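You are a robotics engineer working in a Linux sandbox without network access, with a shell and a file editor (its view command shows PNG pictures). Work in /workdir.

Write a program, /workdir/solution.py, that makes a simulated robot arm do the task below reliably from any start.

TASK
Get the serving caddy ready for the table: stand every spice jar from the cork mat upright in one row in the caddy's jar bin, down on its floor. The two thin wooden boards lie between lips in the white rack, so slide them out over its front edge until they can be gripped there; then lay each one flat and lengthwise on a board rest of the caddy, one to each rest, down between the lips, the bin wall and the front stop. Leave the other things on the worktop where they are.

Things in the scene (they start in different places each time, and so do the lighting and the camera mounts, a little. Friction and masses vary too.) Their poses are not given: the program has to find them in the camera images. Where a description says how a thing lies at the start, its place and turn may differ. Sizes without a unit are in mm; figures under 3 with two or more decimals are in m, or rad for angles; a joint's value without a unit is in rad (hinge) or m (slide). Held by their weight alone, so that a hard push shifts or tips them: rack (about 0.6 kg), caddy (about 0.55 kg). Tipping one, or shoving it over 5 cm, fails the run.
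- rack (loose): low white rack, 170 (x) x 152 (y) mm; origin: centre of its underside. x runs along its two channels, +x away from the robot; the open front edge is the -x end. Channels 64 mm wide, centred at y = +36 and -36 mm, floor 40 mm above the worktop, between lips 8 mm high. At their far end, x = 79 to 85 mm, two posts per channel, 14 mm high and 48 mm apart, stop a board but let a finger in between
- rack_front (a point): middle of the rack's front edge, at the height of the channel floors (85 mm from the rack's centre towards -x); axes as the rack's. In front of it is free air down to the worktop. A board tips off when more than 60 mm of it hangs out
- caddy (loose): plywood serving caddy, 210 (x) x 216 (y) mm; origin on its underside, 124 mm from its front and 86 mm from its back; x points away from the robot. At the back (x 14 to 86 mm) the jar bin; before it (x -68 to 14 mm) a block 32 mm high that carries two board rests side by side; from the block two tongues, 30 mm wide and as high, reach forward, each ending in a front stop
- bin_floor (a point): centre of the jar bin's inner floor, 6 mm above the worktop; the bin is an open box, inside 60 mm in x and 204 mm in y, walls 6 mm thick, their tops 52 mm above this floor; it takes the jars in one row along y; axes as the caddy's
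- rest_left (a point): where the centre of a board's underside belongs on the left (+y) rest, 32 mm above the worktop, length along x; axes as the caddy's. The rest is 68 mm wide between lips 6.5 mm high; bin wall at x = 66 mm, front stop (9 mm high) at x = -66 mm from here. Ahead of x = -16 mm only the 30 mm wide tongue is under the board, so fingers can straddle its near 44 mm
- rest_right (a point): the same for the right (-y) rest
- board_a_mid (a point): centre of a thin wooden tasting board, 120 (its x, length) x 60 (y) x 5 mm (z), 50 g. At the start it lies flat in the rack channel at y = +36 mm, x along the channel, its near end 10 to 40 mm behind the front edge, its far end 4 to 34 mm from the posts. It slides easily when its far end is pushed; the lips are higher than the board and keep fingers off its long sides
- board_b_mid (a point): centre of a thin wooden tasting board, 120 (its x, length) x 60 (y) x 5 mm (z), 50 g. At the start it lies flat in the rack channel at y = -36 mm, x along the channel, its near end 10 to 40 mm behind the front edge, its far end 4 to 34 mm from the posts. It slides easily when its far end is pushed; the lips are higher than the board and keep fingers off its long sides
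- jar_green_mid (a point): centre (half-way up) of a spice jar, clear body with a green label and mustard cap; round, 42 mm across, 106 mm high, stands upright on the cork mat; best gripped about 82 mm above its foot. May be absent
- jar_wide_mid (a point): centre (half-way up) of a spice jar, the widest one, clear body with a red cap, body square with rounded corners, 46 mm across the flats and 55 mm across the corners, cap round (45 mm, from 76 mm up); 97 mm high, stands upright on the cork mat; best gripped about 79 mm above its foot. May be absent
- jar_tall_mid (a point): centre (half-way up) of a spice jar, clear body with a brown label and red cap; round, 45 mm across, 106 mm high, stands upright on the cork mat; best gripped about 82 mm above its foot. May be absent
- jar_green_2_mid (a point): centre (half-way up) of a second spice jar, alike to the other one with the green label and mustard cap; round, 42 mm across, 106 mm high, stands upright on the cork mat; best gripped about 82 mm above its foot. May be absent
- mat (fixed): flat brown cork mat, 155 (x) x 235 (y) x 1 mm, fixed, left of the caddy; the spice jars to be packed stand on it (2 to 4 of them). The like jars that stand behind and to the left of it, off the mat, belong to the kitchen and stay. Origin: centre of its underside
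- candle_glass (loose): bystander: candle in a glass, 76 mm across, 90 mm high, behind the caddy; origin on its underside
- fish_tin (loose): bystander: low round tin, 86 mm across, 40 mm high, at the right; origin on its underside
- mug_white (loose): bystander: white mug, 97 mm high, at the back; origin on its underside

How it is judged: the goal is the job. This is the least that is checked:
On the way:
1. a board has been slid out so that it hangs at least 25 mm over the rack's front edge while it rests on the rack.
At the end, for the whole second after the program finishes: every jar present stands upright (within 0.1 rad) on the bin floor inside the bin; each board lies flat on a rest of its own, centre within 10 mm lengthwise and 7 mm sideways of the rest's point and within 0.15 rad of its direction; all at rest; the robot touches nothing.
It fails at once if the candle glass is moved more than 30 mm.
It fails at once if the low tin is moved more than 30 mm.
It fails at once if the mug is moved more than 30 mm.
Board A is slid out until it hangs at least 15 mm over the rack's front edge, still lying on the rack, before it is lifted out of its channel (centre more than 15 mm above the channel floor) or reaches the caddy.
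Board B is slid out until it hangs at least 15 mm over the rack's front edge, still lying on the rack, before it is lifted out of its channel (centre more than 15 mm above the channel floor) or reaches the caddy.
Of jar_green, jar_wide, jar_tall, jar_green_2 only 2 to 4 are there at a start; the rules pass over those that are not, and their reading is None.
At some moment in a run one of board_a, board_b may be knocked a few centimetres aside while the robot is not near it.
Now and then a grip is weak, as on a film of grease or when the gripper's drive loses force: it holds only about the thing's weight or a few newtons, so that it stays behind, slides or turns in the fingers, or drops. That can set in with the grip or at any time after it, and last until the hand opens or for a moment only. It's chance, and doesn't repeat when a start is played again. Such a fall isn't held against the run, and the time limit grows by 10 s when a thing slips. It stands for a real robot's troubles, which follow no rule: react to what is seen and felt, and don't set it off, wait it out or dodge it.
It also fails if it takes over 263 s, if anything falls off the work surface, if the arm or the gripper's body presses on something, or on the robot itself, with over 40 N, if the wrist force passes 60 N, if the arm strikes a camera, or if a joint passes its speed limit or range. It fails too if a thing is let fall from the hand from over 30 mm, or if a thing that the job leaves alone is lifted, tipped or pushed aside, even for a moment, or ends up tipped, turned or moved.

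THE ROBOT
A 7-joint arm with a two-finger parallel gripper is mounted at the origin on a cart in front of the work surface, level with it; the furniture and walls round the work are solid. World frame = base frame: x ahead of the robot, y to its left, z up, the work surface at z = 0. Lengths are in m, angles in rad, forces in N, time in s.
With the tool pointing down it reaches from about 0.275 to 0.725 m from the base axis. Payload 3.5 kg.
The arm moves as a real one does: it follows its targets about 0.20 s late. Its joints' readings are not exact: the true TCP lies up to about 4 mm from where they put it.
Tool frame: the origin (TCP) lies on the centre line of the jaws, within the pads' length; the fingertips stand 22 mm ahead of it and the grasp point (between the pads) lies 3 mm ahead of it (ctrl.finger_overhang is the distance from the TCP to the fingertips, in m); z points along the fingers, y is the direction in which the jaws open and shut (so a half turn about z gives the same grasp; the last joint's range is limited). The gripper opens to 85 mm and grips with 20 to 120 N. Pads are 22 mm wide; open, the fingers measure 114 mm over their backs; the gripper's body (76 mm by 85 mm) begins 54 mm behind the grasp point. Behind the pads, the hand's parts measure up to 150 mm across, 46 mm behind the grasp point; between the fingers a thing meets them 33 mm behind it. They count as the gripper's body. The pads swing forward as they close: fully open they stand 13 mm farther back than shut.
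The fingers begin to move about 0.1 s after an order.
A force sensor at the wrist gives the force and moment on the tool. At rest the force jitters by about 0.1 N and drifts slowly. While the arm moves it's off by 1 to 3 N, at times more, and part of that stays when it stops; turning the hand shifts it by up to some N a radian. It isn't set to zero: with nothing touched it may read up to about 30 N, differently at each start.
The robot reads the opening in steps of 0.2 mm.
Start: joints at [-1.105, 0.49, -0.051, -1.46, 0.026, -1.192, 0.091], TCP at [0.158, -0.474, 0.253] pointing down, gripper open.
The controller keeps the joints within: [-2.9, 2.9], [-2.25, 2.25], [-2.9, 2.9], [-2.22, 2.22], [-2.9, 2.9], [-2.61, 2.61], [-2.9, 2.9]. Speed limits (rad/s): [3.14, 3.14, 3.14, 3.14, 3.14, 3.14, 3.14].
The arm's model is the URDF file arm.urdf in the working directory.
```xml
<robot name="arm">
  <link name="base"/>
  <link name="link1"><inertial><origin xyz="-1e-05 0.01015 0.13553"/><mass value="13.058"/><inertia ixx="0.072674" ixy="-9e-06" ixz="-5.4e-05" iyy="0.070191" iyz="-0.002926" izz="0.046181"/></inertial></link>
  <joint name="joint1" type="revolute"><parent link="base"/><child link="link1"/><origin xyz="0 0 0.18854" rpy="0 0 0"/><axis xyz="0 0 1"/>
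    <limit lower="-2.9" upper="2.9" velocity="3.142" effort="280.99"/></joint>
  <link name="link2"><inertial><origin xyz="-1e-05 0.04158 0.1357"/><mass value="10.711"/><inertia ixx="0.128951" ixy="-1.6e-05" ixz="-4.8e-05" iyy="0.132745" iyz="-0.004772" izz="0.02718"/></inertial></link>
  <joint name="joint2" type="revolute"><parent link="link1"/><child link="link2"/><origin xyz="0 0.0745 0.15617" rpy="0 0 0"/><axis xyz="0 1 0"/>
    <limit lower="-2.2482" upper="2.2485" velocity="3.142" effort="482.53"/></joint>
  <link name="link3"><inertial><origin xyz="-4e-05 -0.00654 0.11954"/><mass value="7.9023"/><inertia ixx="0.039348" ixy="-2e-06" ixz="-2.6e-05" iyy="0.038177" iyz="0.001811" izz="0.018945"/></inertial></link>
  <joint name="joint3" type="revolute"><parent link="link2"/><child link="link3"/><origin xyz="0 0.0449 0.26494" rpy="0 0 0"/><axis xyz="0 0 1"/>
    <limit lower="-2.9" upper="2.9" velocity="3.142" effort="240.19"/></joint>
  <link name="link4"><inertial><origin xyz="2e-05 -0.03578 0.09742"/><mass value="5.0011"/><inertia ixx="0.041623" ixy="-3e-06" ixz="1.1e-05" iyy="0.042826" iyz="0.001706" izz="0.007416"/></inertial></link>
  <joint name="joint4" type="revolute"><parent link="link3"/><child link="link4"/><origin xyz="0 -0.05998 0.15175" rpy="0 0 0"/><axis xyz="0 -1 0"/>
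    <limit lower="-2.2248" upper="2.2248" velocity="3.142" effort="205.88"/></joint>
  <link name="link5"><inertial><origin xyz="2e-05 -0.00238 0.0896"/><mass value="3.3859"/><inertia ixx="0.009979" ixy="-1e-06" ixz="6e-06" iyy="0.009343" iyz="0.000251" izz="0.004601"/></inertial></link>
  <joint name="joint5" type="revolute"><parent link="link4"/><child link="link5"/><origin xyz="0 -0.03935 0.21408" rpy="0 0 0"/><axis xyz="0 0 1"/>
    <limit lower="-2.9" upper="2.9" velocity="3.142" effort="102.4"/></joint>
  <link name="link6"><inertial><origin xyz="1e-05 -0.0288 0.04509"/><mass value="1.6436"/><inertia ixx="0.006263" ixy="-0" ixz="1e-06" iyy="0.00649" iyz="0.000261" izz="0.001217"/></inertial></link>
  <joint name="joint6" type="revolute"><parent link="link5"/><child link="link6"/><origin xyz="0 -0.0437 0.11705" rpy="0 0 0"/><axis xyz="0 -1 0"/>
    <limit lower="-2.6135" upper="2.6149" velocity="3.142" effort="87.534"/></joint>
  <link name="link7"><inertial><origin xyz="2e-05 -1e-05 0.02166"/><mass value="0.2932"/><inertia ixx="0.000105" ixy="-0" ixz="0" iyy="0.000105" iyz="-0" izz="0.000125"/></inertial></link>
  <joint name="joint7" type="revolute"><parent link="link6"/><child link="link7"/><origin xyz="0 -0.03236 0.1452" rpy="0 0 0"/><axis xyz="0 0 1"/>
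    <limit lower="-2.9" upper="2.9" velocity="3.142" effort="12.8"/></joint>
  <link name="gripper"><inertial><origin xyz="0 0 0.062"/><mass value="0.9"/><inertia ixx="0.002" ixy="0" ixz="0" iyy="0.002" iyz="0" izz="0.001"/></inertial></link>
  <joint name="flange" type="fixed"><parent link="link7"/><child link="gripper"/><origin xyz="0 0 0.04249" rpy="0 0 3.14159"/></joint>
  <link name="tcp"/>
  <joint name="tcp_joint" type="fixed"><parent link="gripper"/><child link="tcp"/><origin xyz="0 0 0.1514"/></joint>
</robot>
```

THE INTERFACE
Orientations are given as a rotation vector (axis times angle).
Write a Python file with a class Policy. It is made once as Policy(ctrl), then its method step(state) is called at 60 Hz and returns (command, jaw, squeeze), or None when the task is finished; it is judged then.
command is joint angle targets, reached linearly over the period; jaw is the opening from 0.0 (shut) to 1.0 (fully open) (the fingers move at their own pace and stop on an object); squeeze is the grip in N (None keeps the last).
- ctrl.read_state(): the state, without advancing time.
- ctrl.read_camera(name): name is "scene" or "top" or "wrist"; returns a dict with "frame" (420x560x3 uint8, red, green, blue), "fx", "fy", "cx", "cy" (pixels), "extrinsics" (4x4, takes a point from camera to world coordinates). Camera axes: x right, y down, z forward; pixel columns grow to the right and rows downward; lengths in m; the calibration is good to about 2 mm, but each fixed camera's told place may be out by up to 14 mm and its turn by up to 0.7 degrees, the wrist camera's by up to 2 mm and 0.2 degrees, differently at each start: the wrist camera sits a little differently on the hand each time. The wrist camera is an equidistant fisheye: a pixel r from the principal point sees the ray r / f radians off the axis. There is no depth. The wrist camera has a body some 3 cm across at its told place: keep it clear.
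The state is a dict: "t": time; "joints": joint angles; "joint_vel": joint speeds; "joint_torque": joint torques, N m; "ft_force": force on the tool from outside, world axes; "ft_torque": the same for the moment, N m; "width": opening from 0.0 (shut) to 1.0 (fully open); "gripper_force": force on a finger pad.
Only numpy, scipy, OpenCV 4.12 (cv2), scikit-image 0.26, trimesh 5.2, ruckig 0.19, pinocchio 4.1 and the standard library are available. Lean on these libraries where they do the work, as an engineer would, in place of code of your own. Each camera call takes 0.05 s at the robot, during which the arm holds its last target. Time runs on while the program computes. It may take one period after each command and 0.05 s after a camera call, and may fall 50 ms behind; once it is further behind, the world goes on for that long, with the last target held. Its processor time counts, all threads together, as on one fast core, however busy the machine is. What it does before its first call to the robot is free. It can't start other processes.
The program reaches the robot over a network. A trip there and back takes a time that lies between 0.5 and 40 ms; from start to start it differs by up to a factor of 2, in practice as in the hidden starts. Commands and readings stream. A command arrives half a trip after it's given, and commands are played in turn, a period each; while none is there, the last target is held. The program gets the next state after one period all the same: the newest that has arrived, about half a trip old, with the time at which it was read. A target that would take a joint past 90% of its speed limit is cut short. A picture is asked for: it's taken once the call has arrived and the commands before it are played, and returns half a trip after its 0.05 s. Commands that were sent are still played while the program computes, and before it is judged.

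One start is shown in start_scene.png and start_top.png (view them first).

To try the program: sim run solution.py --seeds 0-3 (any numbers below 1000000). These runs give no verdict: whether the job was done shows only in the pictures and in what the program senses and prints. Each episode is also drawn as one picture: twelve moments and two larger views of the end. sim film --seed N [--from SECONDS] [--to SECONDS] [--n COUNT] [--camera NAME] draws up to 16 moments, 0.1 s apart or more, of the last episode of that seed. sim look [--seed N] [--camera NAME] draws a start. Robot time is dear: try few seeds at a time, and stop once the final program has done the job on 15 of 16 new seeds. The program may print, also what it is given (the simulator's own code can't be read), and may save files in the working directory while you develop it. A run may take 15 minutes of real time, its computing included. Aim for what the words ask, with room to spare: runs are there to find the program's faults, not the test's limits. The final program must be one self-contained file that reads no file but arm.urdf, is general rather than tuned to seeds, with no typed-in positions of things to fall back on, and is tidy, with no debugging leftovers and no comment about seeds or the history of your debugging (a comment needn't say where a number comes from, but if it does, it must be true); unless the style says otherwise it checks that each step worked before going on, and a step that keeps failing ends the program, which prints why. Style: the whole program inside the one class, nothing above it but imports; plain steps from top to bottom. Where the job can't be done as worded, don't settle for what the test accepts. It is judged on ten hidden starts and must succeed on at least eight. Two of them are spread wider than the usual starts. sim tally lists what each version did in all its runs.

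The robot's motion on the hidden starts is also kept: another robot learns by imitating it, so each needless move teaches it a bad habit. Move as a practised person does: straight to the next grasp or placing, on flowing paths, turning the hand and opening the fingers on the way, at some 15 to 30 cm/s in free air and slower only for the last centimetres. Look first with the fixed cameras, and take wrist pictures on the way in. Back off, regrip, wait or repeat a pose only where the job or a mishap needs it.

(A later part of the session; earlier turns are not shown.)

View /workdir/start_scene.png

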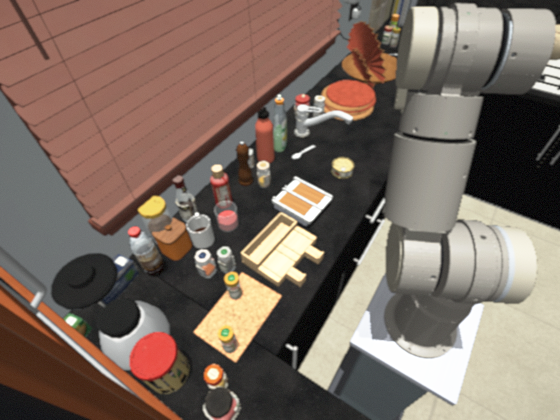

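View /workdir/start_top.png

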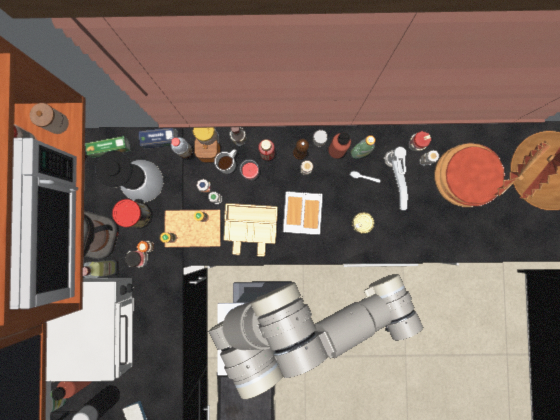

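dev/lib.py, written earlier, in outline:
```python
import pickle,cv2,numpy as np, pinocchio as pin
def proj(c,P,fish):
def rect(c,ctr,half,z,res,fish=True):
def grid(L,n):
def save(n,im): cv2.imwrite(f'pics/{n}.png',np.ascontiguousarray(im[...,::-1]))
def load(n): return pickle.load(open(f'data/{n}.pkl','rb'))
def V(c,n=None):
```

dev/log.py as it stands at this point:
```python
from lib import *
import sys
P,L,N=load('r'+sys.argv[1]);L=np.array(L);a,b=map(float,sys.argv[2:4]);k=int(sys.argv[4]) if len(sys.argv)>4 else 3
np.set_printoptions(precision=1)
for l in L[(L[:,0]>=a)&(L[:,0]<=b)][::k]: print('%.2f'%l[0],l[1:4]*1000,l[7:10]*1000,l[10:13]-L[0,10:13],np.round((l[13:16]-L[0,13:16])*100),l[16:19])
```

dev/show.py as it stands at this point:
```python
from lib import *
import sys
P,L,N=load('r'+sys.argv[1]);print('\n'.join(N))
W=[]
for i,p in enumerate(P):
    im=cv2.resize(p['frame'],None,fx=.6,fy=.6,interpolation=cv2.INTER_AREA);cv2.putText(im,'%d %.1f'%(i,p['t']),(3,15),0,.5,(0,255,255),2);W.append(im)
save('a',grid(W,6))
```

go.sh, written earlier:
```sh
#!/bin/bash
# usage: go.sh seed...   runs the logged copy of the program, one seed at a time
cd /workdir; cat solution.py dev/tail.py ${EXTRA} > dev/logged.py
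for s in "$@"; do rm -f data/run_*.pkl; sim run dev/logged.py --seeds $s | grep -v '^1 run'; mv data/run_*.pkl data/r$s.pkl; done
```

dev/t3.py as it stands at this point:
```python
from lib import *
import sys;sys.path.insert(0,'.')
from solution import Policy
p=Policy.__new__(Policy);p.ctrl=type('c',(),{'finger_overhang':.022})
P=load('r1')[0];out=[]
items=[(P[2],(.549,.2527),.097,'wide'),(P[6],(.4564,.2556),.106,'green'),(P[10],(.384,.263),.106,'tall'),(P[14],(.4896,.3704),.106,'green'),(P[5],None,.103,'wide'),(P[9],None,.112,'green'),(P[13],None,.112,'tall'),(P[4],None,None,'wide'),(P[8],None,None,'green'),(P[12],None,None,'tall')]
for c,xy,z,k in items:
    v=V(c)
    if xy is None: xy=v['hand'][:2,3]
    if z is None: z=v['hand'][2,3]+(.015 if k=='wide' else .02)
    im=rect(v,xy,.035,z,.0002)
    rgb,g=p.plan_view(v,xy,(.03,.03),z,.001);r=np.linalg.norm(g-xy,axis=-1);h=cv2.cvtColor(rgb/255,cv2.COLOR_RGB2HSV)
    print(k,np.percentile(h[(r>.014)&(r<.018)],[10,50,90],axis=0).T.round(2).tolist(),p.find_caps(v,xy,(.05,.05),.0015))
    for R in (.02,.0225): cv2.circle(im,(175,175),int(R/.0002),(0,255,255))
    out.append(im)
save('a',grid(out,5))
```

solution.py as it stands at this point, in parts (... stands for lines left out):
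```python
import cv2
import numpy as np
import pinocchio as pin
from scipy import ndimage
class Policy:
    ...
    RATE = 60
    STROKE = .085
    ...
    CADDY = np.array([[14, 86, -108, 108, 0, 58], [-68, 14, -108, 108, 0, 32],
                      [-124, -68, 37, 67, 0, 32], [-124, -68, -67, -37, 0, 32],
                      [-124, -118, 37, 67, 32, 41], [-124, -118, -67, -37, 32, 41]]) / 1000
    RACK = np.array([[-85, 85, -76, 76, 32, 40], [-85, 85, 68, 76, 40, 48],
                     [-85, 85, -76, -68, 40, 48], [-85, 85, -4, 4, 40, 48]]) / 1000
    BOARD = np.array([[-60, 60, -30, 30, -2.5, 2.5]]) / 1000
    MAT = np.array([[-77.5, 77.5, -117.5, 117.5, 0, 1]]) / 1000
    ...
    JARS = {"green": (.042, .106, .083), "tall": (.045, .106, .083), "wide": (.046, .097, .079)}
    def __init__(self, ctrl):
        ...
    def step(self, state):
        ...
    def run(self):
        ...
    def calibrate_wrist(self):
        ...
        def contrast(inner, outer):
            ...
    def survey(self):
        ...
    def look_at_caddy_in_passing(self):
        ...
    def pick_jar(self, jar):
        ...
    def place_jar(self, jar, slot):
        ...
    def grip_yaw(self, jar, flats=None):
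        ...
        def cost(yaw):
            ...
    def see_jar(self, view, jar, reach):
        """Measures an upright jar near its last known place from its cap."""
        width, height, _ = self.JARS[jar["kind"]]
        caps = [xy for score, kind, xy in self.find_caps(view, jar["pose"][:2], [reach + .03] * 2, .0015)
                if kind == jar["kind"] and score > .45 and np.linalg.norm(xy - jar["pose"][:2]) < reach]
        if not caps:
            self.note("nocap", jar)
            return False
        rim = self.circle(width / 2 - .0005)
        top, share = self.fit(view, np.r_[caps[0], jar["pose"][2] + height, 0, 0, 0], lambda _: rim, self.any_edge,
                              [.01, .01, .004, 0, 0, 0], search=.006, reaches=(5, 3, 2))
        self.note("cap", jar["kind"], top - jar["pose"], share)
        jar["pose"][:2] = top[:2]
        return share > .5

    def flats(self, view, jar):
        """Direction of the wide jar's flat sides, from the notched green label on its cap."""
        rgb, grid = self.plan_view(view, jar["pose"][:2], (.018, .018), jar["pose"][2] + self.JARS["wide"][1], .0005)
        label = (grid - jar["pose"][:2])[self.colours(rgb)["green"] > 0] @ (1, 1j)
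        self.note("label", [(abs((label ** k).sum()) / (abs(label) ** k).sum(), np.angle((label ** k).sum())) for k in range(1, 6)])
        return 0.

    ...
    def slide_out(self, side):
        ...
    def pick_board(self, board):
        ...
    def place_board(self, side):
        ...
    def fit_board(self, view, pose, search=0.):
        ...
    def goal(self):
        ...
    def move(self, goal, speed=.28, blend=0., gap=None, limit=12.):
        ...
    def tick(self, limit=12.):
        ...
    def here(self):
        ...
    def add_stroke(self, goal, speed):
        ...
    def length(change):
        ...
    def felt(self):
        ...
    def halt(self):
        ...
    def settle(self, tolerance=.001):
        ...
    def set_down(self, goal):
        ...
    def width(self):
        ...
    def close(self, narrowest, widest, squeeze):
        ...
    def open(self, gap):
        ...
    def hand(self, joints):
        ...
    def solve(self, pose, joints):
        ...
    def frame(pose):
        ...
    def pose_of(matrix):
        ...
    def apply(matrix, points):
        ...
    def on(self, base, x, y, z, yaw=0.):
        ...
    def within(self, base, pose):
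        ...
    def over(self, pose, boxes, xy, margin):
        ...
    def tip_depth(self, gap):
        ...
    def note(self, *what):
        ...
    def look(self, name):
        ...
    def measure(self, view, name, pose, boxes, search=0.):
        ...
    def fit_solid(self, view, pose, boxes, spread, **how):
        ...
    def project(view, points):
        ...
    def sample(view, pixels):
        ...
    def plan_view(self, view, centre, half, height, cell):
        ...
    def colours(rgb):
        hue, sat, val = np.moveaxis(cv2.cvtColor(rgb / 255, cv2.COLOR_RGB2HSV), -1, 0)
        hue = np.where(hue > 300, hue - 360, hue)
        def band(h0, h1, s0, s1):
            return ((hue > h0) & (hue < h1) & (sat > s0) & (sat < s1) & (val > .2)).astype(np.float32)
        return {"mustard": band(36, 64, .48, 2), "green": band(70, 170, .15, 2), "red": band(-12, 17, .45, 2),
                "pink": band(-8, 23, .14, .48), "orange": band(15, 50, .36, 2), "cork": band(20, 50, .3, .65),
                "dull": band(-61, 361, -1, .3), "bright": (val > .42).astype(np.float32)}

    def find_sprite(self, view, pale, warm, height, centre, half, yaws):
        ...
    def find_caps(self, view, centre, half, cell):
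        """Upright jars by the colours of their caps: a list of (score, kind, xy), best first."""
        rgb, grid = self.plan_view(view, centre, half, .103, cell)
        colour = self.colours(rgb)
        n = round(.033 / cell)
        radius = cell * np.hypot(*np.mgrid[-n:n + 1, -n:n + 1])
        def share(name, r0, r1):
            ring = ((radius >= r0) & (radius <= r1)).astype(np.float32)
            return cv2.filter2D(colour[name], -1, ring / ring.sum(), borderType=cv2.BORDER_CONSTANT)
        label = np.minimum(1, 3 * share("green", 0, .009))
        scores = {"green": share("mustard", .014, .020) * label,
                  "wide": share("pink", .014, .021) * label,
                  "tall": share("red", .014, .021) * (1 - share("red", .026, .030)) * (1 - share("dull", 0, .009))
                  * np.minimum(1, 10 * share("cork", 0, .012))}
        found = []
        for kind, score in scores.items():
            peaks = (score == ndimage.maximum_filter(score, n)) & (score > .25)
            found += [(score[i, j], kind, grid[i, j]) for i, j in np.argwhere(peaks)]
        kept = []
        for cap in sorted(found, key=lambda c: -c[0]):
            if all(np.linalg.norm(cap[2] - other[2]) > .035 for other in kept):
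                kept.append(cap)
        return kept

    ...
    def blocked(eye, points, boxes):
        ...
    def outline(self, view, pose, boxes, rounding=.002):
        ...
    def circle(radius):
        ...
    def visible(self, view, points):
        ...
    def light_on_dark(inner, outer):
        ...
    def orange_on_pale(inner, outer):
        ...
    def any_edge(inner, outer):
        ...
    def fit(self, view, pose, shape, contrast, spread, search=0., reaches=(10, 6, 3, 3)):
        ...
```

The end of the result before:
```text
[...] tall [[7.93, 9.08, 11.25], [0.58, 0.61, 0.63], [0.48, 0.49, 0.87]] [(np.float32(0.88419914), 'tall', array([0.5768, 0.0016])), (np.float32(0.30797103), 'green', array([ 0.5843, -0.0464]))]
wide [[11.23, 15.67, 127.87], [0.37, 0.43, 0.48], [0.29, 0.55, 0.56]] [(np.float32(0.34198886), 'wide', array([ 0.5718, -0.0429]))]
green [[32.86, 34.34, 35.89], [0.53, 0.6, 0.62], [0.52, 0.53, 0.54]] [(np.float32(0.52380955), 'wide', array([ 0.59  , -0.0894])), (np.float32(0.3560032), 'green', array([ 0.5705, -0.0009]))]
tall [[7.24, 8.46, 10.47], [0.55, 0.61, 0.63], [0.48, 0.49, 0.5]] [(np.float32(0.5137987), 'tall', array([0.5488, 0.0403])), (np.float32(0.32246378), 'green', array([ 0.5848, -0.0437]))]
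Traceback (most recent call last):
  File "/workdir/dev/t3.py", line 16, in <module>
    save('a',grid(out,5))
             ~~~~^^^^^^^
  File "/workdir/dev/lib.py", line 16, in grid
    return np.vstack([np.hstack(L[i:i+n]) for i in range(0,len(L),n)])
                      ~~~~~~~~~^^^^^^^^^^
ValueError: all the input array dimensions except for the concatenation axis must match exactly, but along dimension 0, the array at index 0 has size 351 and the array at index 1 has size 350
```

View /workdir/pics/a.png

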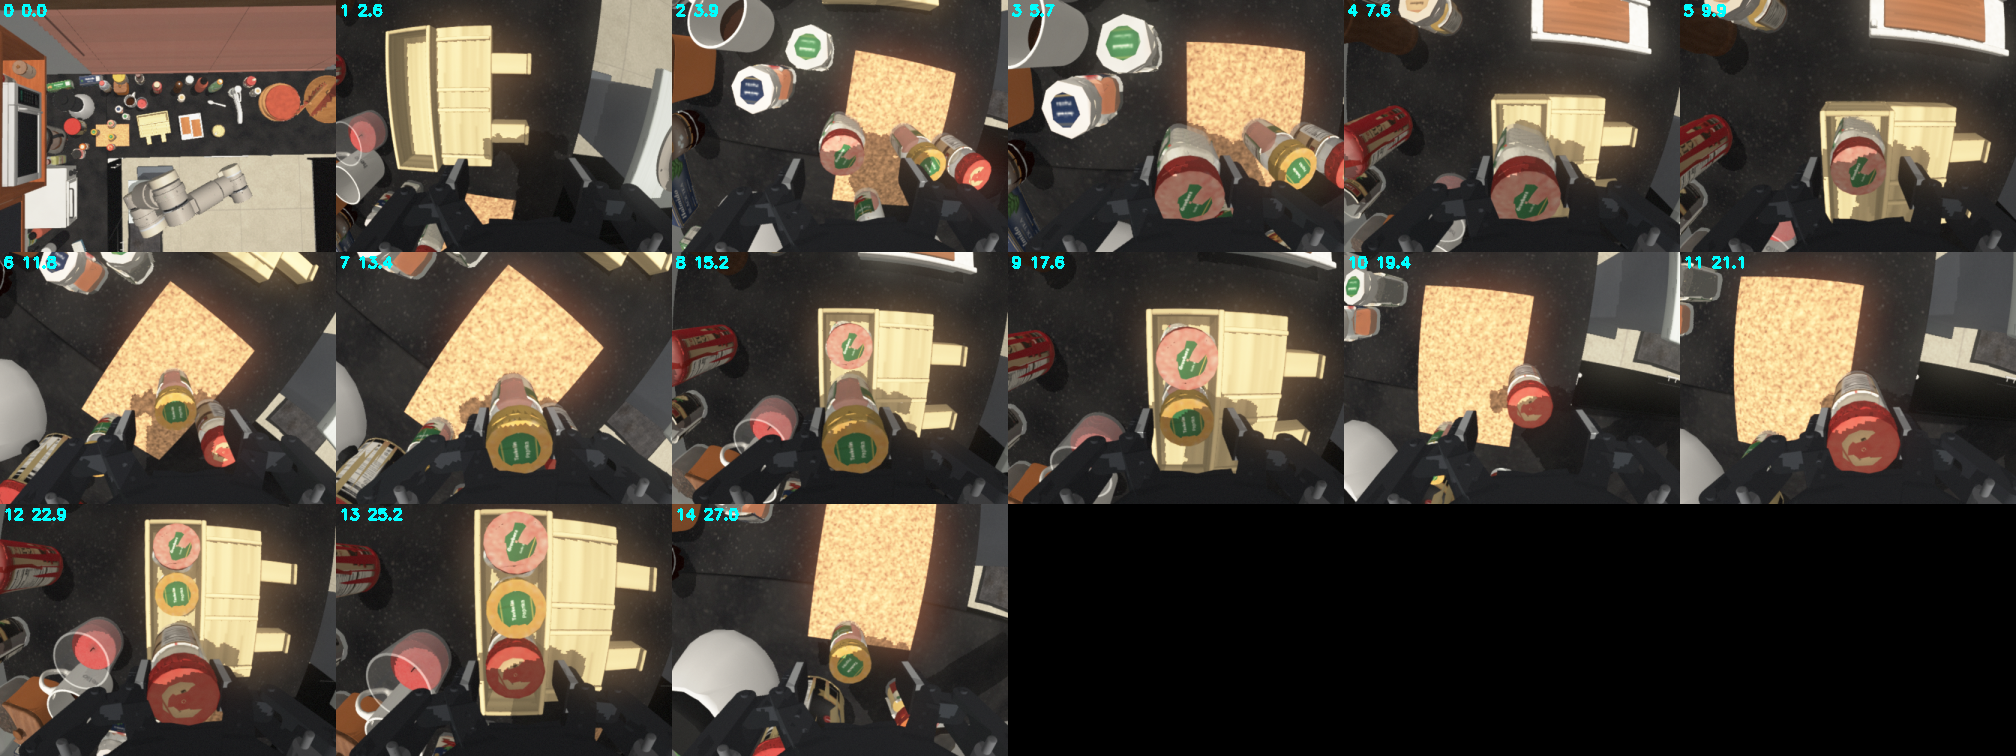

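```bash
cd /workdir; sed -i 's/out.append(im)/out.append(im[:350,:350])/; s/^    print(k,.*//' dev/t3.py; python dev/t3.py
```

View /workdir/pics/a.png

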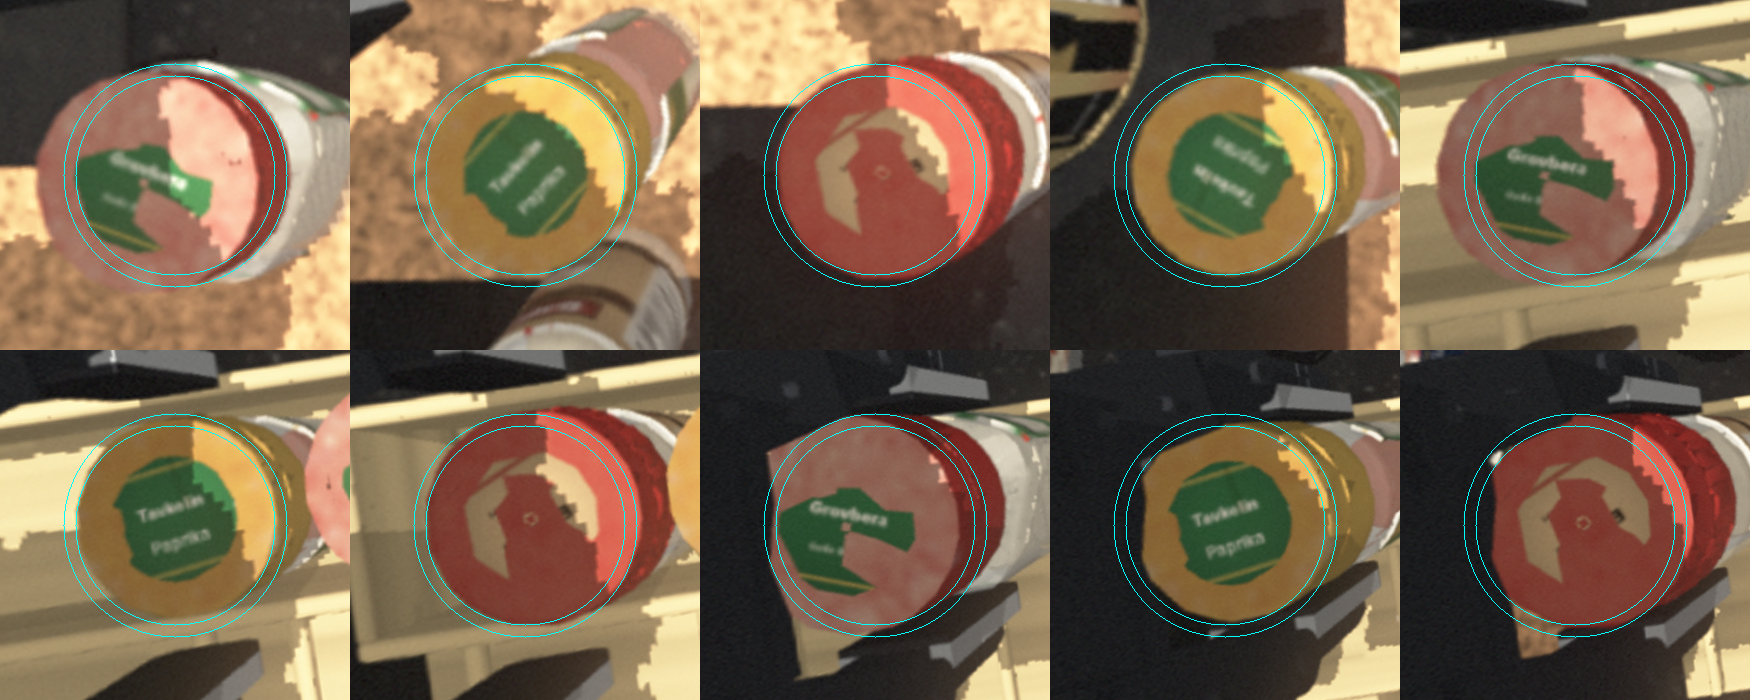

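```bash
cd /workdir; python - <<'E'
s=open('solution.py').read()
def R(a,b):
    global s
    assert a in s,a
    s=s.replace(a,b)
R('''band(36, 64, .48, 2)''','band(30, 64, .48, 2)')
R('''"pink": band(-8, 23, .14, .48)''','"pink": band(-8, 23, .14, .5)')
R('''share("mustard", .014, .020) * label,''','''share("mustard", .014, .019) * np.minimum(1, 1.6 * share("green", 0, .009)),''')
R('''    JARS = {''','''    CAPS = {"green": (.0197, "mustard"), "tall": (.0213, "red"), "wide": (.022, "pink")}
    JARS = {''')
R('''        rim = self.circle(width / 2 - .0005)
        top, share = self.fit(view, np.r_[caps[0], jar["pose"][2] + height, 0, 0, 0], lambda _: rim, self.any_edge,
                              [.01, .01, .004, 0, 0, 0], search=.006, reaches=(5, 3, 2))
''','''        top, share = self.fit_cap(view, jar["kind"], np.r_[caps[0], jar["pose"][2] + height, 0, 0, 0],
                                  [.01, .01, .002, 0, 0, 0], search=.007)
''')
R('''    def flats(self''','''    def fit_cap(self, view, kind, top, spread, search=0.):
        radius, colour = self.CAPS[kind]

        def contrast(inner, outer):
            return self.any_edge(inner, outer) * self.colours(inner)[colour]

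        return self.fit(view, top, lambda _: self.circle(radius), contrast, spread, search, reaches=(6, 3, 2))

    def flats(self''')
open('solution.py','w').write(s)
E
cat > dev/t3.py <<'E'
from lib import *
import sys;sys.path.insert(0,'.')
from solution import Policy
p=Policy.__new__(Policy);p.ctrl=type('c',(),{'finger_overhang':.022})
P=load('r1')[0];out=[];S2=load('sv2')[0];S6=load('sv6')[0]
items=[(P[2],(.549,.2527),.097,'wide'),(P[5],(.59,-.09),.103,'wide'),(S2[6],(.39,.147),.097,'wide'),(S2[7],(.39,.147),.097,'wide'),(S2[8],(.39,.147),.097,'wide'),(S6[9],(.425,.275),.097,'wide'),(S6[10],(.425,.275),.097,'wide'),(P[6],(.4564,.2556),.106,'green'),(P[10],(.384,.263),.106,'tall'),(P[14],(.4896,.3704),.106,'green'),(P[9],(.584,-.046),.112,'green'),(P[13],(.5768,0),.112,'tall')]
for c,xy,z,k in items:
    v=V(c);caps=[c for c in p.find_caps(v,xy,(.05,.05),.0015) if c[1]==k]
    if not caps: print('none');continue
    q,sh=p.fit_cap(v,k,np.r_[caps[0][2],z,0,0,0],[.01,.01,.002,0,0,0],.007);print(k,caps[0][0],caps[0][2],q[:3],sh)
    im=draw(v,p.dbg,k=3)
    if k=='wide':
        rgb,g=p.plan_view(v,q[:2],(.018,.018),q[2],.0005);l=(g-q[:2])[p.colours(rgb)['green']>0]@(1,1j);c0=l.mean();l=l-c0
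        gray=rgb[...,2]/cv2.medianBlur(rgb[...,2],5)
        print('   ',abs(c0),np.degrees(np.angle(c0)),[(round(abs((l**k).sum())/(abs(l)**k).sum(),2),round(np.degrees(np.angle((l**k).sum()))/k,1)) for k in (2,3,4)])
        a=np.angle((l**2).sum())/2
        t=np.linspace(0,2*np.pi,65)+.001;sq=(np.sign(np.cos(t))+1j*np.sign(np.sin(t)))*.0109+.0121*np.exp(1j*t);sq=sq*np.exp(1j*a)
        for h in (.004,.058):
            uv=p.project(v,np.c_[sq.real+q[0],sq.imag+q[1],0*t+q[2]-.097+h]);cv2.polylines(im,[((uv+.5)*3).astype('i4')],True,(0,255,255))
    u=(p.project(v,q[None,:3]-(0,0,.03))[0]*3).astype(int)+300;im=np.pad(im,((300,300),(300,300),(0,0)))
    out.append(im[u[1]-240:u[1]+240,u[0]-240:u[0]+240])
save('a',grid(out,4))
E
python dev/t3.py; python dev/log.py 1 5.1 6 4
```

View /workdir/pics/a.png

```text
wide 0.8869048 [0.549  0.2557] [0.5477 0.2582 0.0975] 0.75
    0.0029458083846571996 118.28526468313119 [(np.float64(0.36), np.float64(-86.3)), (np.float64(0.36), np.float64(33.1)), (np.float64(0.49), np.float64(-7.6))]
wide 1.0 [ 0.59 -0.09] [ 0.5905 -0.0908  0.1034] 0.7678571428571429
    0.0029667853468097333 124.63982585404698 [(np.float64(0.35), np.float64(-76.7)), (np.float64(0.35), np.float64(44.0)), (np.float64(0.46), np.float64(2.7))]
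wide 0.9970238 [0.3945 0.1425] [0.3927 0.1469 0.097 ] 1.0
    0.0033271887655858365 147.78168253834653 [(np.float64(0.31), np.float64(-61.1)), (np.float64(0.36), np.float64(59.8)), (np.float64(0.45), np.float64(17.4))]
wide 0.9702381 [0.3975 0.1425] [0.3975 0.1425 0.097 ] 0.0
    0.009629798079395279 140.57468131892767 [(np.float64(0.33), np.float64(-62.9)), (np.float64(0.34), np.float64(59.2)), (np.float64(0.46), np.float64(17.5))]
wide 0.9970238 [0.396 0.144] [0.3928 0.1454 0.0974] 1.0
    0.00307134615820577 145.36003767530468 [(np.float64(0.36), np.float64(-62.5)), (np.float64(0.35), np.float64(58.0)), (np.float64(0.47), np.float64(16.4))]
wide 0.7291667 [0.4235 0.275 ] [0.4235 0.2764 0.0977] 0.8194444444444444
    0.0029270523449760936 33.29419922286939 [(np.float64(0.33), np.float64(-6.8)), (np.float64(0.35), np.float64(56.3)), (np.float64(0.44), np.float64(-16.8))]
wide 0.99404764 [0.425 0.278] [0.4243 0.2769 0.0987] 0.9305555555555556
    0.0024067571802454534 18.639519536620178 [(np.float64(0.33), np.float64(-8.0)), (np.float64(0.35), np.float64(55.4)), (np.float64(0.44), np.float64(-17.6))]
green 0.96929824 [0.4549 0.2571] [0.4572 0.2549 0.1066] 0.5694444444444444
tall 0.9367656 [0.384  0.2615] [0.3847 0.2607 0.1069] 0.9861111111111112
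green 0.9912281 [0.4896 0.3719] [0.4901 0.3684 0.1076] 0.9444444444444444
green 1.0 [ 0.5825 -0.0415] [ 0.5839 -0.0476  0.1131] 0.86
tall 0.8841605 [0.5768 0.0015] [ 0.5768 -0.0006  0.1131] 0.9629629629629629
5.11 [549.7 252.6  82. ] [550.2 252.5  83.4] [0.1 0.  0.1] [-1. -3.  6.] [62.  0.  0.]
5.17 [549.7 252.6  82. ] [550.1 252.5  83. ] [0.4 0.1 0.1] [ 0. -6.  7.] [52.1  0.   0. ]
5.24 [549.7 252.6  82. ] [550.9 252.7  83.8] [ 2.8  1.8 -0.2] [ 10. -33.   7.] [46.4 38.8  0. ]
5.31 [549.7 252.6  82.9] [551.  252.4  83.5] [-0.8  1.5 10.7] [21. 32.  6.] [46.4 40.   0. ]
5.38 [549.7 252.6  87. ] [551.  252.4  83.5] [ 0.6  1.  10. ] [13. 29.  6.] [46.4 39.8  0. ]
5.44 [549.7 252.6  96.3] [550.9 252.4  83.6] [0.1 0.6 8.6] [13. 11.  5.] [46.4 39.7  0. ]
5.51 [549.7 252.6 110.7] [549.5 251.6  83.7] [ 0.5  0.2 -1.4] [ 0. -7.  6.] [46.4 38.8  0. ]
5.58 [549.7 252.6 128.3] [546.6 250.6  86.7] [ 0.5  0.4 -3.9] [-1.  5.  8.] [46.4 38.9  0. ]
5.64 [549.7 252.6 146.8] [547.  250.7  97. ] [ 1.1  0.5 -3.1] [-0. -0.  6.] [46.4 38.9  0. ]
5.71 [549.7 252.6 165.2] [548.5 251.3 111.6] [-0.8 -0.4 -4.2] [-0. -4.  8.] [46.4 38.9  0. ]
5.83 [549.7 252.5 182.3] [549.6 252.  140.3] [-1.2  0.7 -1.1] [-1.  0.  7.] [46.4 38.9  0. ]
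5.89 [549.8 251.6 195.6] [550.5 252.3 154.8] [ 0.1  0.3 -1.5] [ 1. -9.  6.] [46.4 38.9  0. ]
5.96 [550.3 247.6 203.4] [549.7 252.1 167. ] [-1.6 -0.2 -2.9] [-2. -0.  7.] [46.4 38.9  0. ]
```

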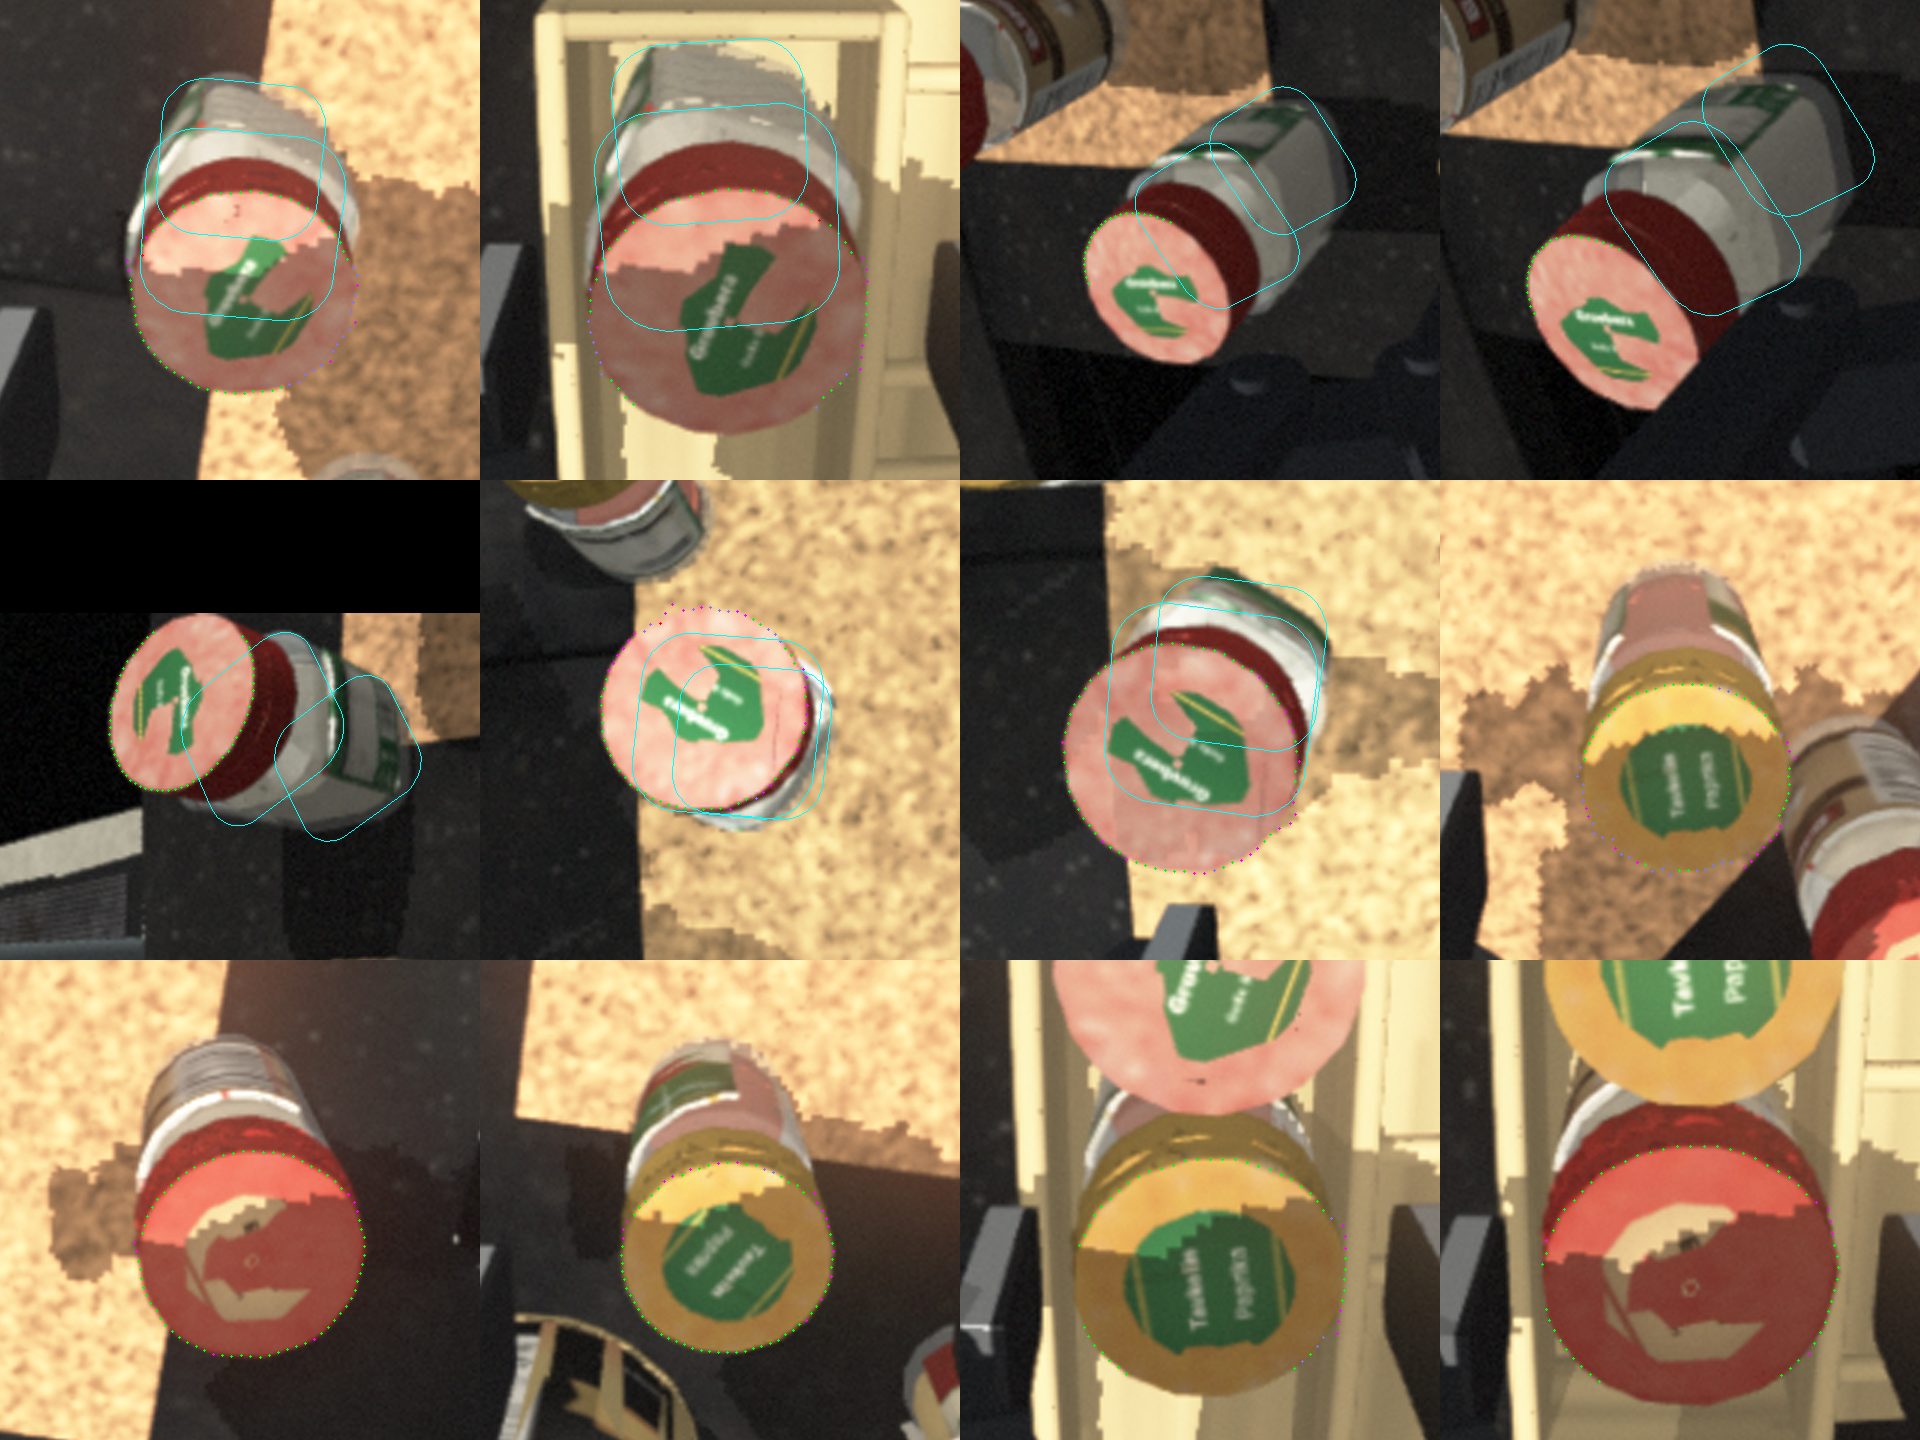

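```bash
cd /workdir; python - <<'E'
s=open('solution.py').read()
def R(a,b):
    global s
    assert a in s,a
    s=s.replace(a,b)
a=s.index('        self.note("label"');b=s.index('        return 0.\n',a)
s=s[:a]+'        return np.angle(((label - label.mean()) ** 4).sum()) / 4 - .22\n'+s[b+len('        return 0.\n'):]
R('return share > .5','return share > .35')
open('solution.py','w').write(s)
E
time dev/go.sh 1; python dev/show.py 1
```

View /workdir/pics/a.png

```text
seed 1: ran (50.13 s, 0.17 s of it while the program computed)
  peaks (forces smoothed over 0.04 s; joint_speed as a share of its limit): {'wrist_N': 64.93, 'joint_speed': 0.6}
  printed:
    Stopped: the hand bumped into something
seed 1 drawn, picture: /workdir/pics/film_20_1.png
0.00 #-1 pads [-0.001   0.0022  0.0006  0.      0.      0.    ] 1.0
0.00 #0 survey [ 0.5204 -0.0089 -0.     -0.     -0.      0.1414] [ 0.5087 -0.2668  0.     -0.     -0.      0.1178] [{'kind': 'wide', 'pose': array([0.538, 0.28 , 0.   , 0.   , 0.   , 0.   ])}, {'kind': 'green', 'pose': array([0.446, 0.276, 0.   , 0.   , 0.   , 0.   ])}, {'kind': 'tall', 'pose': array([0.376, 0.286, 0.   , 0.   , 0.   , 0.   ])}, {'kind': 'green', 'pose': array([0.48 , 0.392, 0.   , 0.   , 0.   , 0.   ])}]
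2.59 #1 caddy [ 0.53   -0.0306 -0.0009  0.     -0.      0.1535] [ 0.0096 -0.0216 -0.0009  0.      0.      0.0121] 0.8786
3.86 #2 cap wide [ 0.0001 -0.0002  0.0975  0.     -0.      0.    ] 0.7639
5.53 #2 closed 0.0442 42.1377
8.00 #4 caddy [ 0.53   -0.031  -0.0002  0.     -0.      0.1519] [ 0.     -0.0005  0.0007 -0.      0.     -0.0016] 0.9818
9.68 #4 touch 0.0012
10.38 #5 cap wide [ 0.0007 -0.0012  0.0978 -0.      0.     -0.1519] 0.8429
12.20 #6 cap green [ 0.0016  0.0005  0.1065  0.      0.     -0.    ] 0.5556
13.33 #6 closed 0.0401 40.6881
15.68 #8 caddy [ 0.5301 -0.031  -0.0002  0.      0.      0.1529] [0.0001 0.     0.     0.     0.     0.001 ] 0.933
17.37 #8 touch 0.0013
18.05 #9 cap green [ 0.0006 -0.0001  0.1071 -0.     -0.     -0.1529] 0.8571
19.83 #10 cap tall [-0.0009 -0.0037  0.1069  0.      0.      0.    ] 0.9861
20.98 #10 closed 0.0434 40.7584
23.29 #12 caddy [ 0.5304 -0.0313 -0.0003  0.      0.      0.1533] [ 0.0003 -0.0004 -0.0001  0.      0.      0.0004] 0.8966
24.96 #12 touch 0.0015
25.64 #13 cap tall [ 0.0007 -0.0004  0.1072 -0.     -0.     -0.1533] 0.9412
27.48 #14 cap green [ 0.0004 -0.0021  0.1077  0.      0.      0.    ] 0.9583
28.61 #14 closed 0.0401 40.6647
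30.96 #16 caddy [ 0.5306 -0.0316 -0.0005  0.      0.      0.1524] [ 0.0002 -0.0003 -0.0002  0.      0.     -0.001 ] 0.8446
32.62 #16 touch 0.0014
33.31 #17 cap green [ 0.0006  0.      0.1073 -0.     -0.     -0.1524] 0.9375
34.93 #18 rack [ 0.52   -0.2867  0.0003 -0.      0.      0.13  ] [0.0017 0.0017 0.0003 0.     0.     0.0122] 0.9204
34.93 #18 board [ 0.5266 -0.2499  0.0427  0.      0.      0.1316] 1.0
36.52 #18 touch 0.0006
39.02 #19 rack [ 0.52   -0.2856 -0.0006  0.      0.      0.1302] [-0.      0.0011 -0.0008  0.      0.      0.0002] 0.6369
39.02 #19 board [ 0.4505 -0.2607  0.042  -0.     -0.0007  0.1217] 0.9286
39.02 #19 in rack [-0.0657  0.0337  0.0425 -0.     -0.0007 -0.0084]
40.17 #19 closed 0.0582 48.7008
41.98 #21 caddy [ 0.5308 -0.0289 -0.0003  0.      0.      0.1539] [0.0002 0.0027 0.0002 0.     0.     0.0016] 0.7143
41.98 #21 board [ 0.4722 -0.0004  0.0595  0.0009 -0.0013  0.1684] 0.8
41.98 #21 held [-0.0006  0.001  -0.0008  0.0001  0.0002  0.0063] 0.8
43.23 #21 touch 0.0011
43.95 #22 board [ 0.4712  0.0155  0.0332  0.0001 -0.0002  0.1621] 1.0
43.95 #22 laid [-0.0521  0.053   0.0334  0.0001 -0.0002  0.0082]
45.75 #23 rack [ 0.5199 -0.2865 -0.0002  0.      0.      0.1268] [-0.0001 -0.0009  0.0004 -0.      0.     -0.0033] 0.8103
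45.75 #23 board [ 0.5063 -0.3224  0.0423  0.      0.      0.1279] 1.0
47.15 #23 touch 0.0011
49.33 #24 rack [ 0.5226 -0.2835  0.0017  0.      0.      0.0276] [ 0.0027  0.003   0.0019  0.      0.     -0.0993] 0.4916
49.33 #24 board [ 0.457  -0.3192  0.0417  0.     -0.0005 -0.0004] 0.9904
49.33 #24 in rack [-0.0666 -0.0338  0.0399  0.     -0.0005 -0.028 ]

real	1m43.228s
user	0m0.065s
sys	0m0.013s
```

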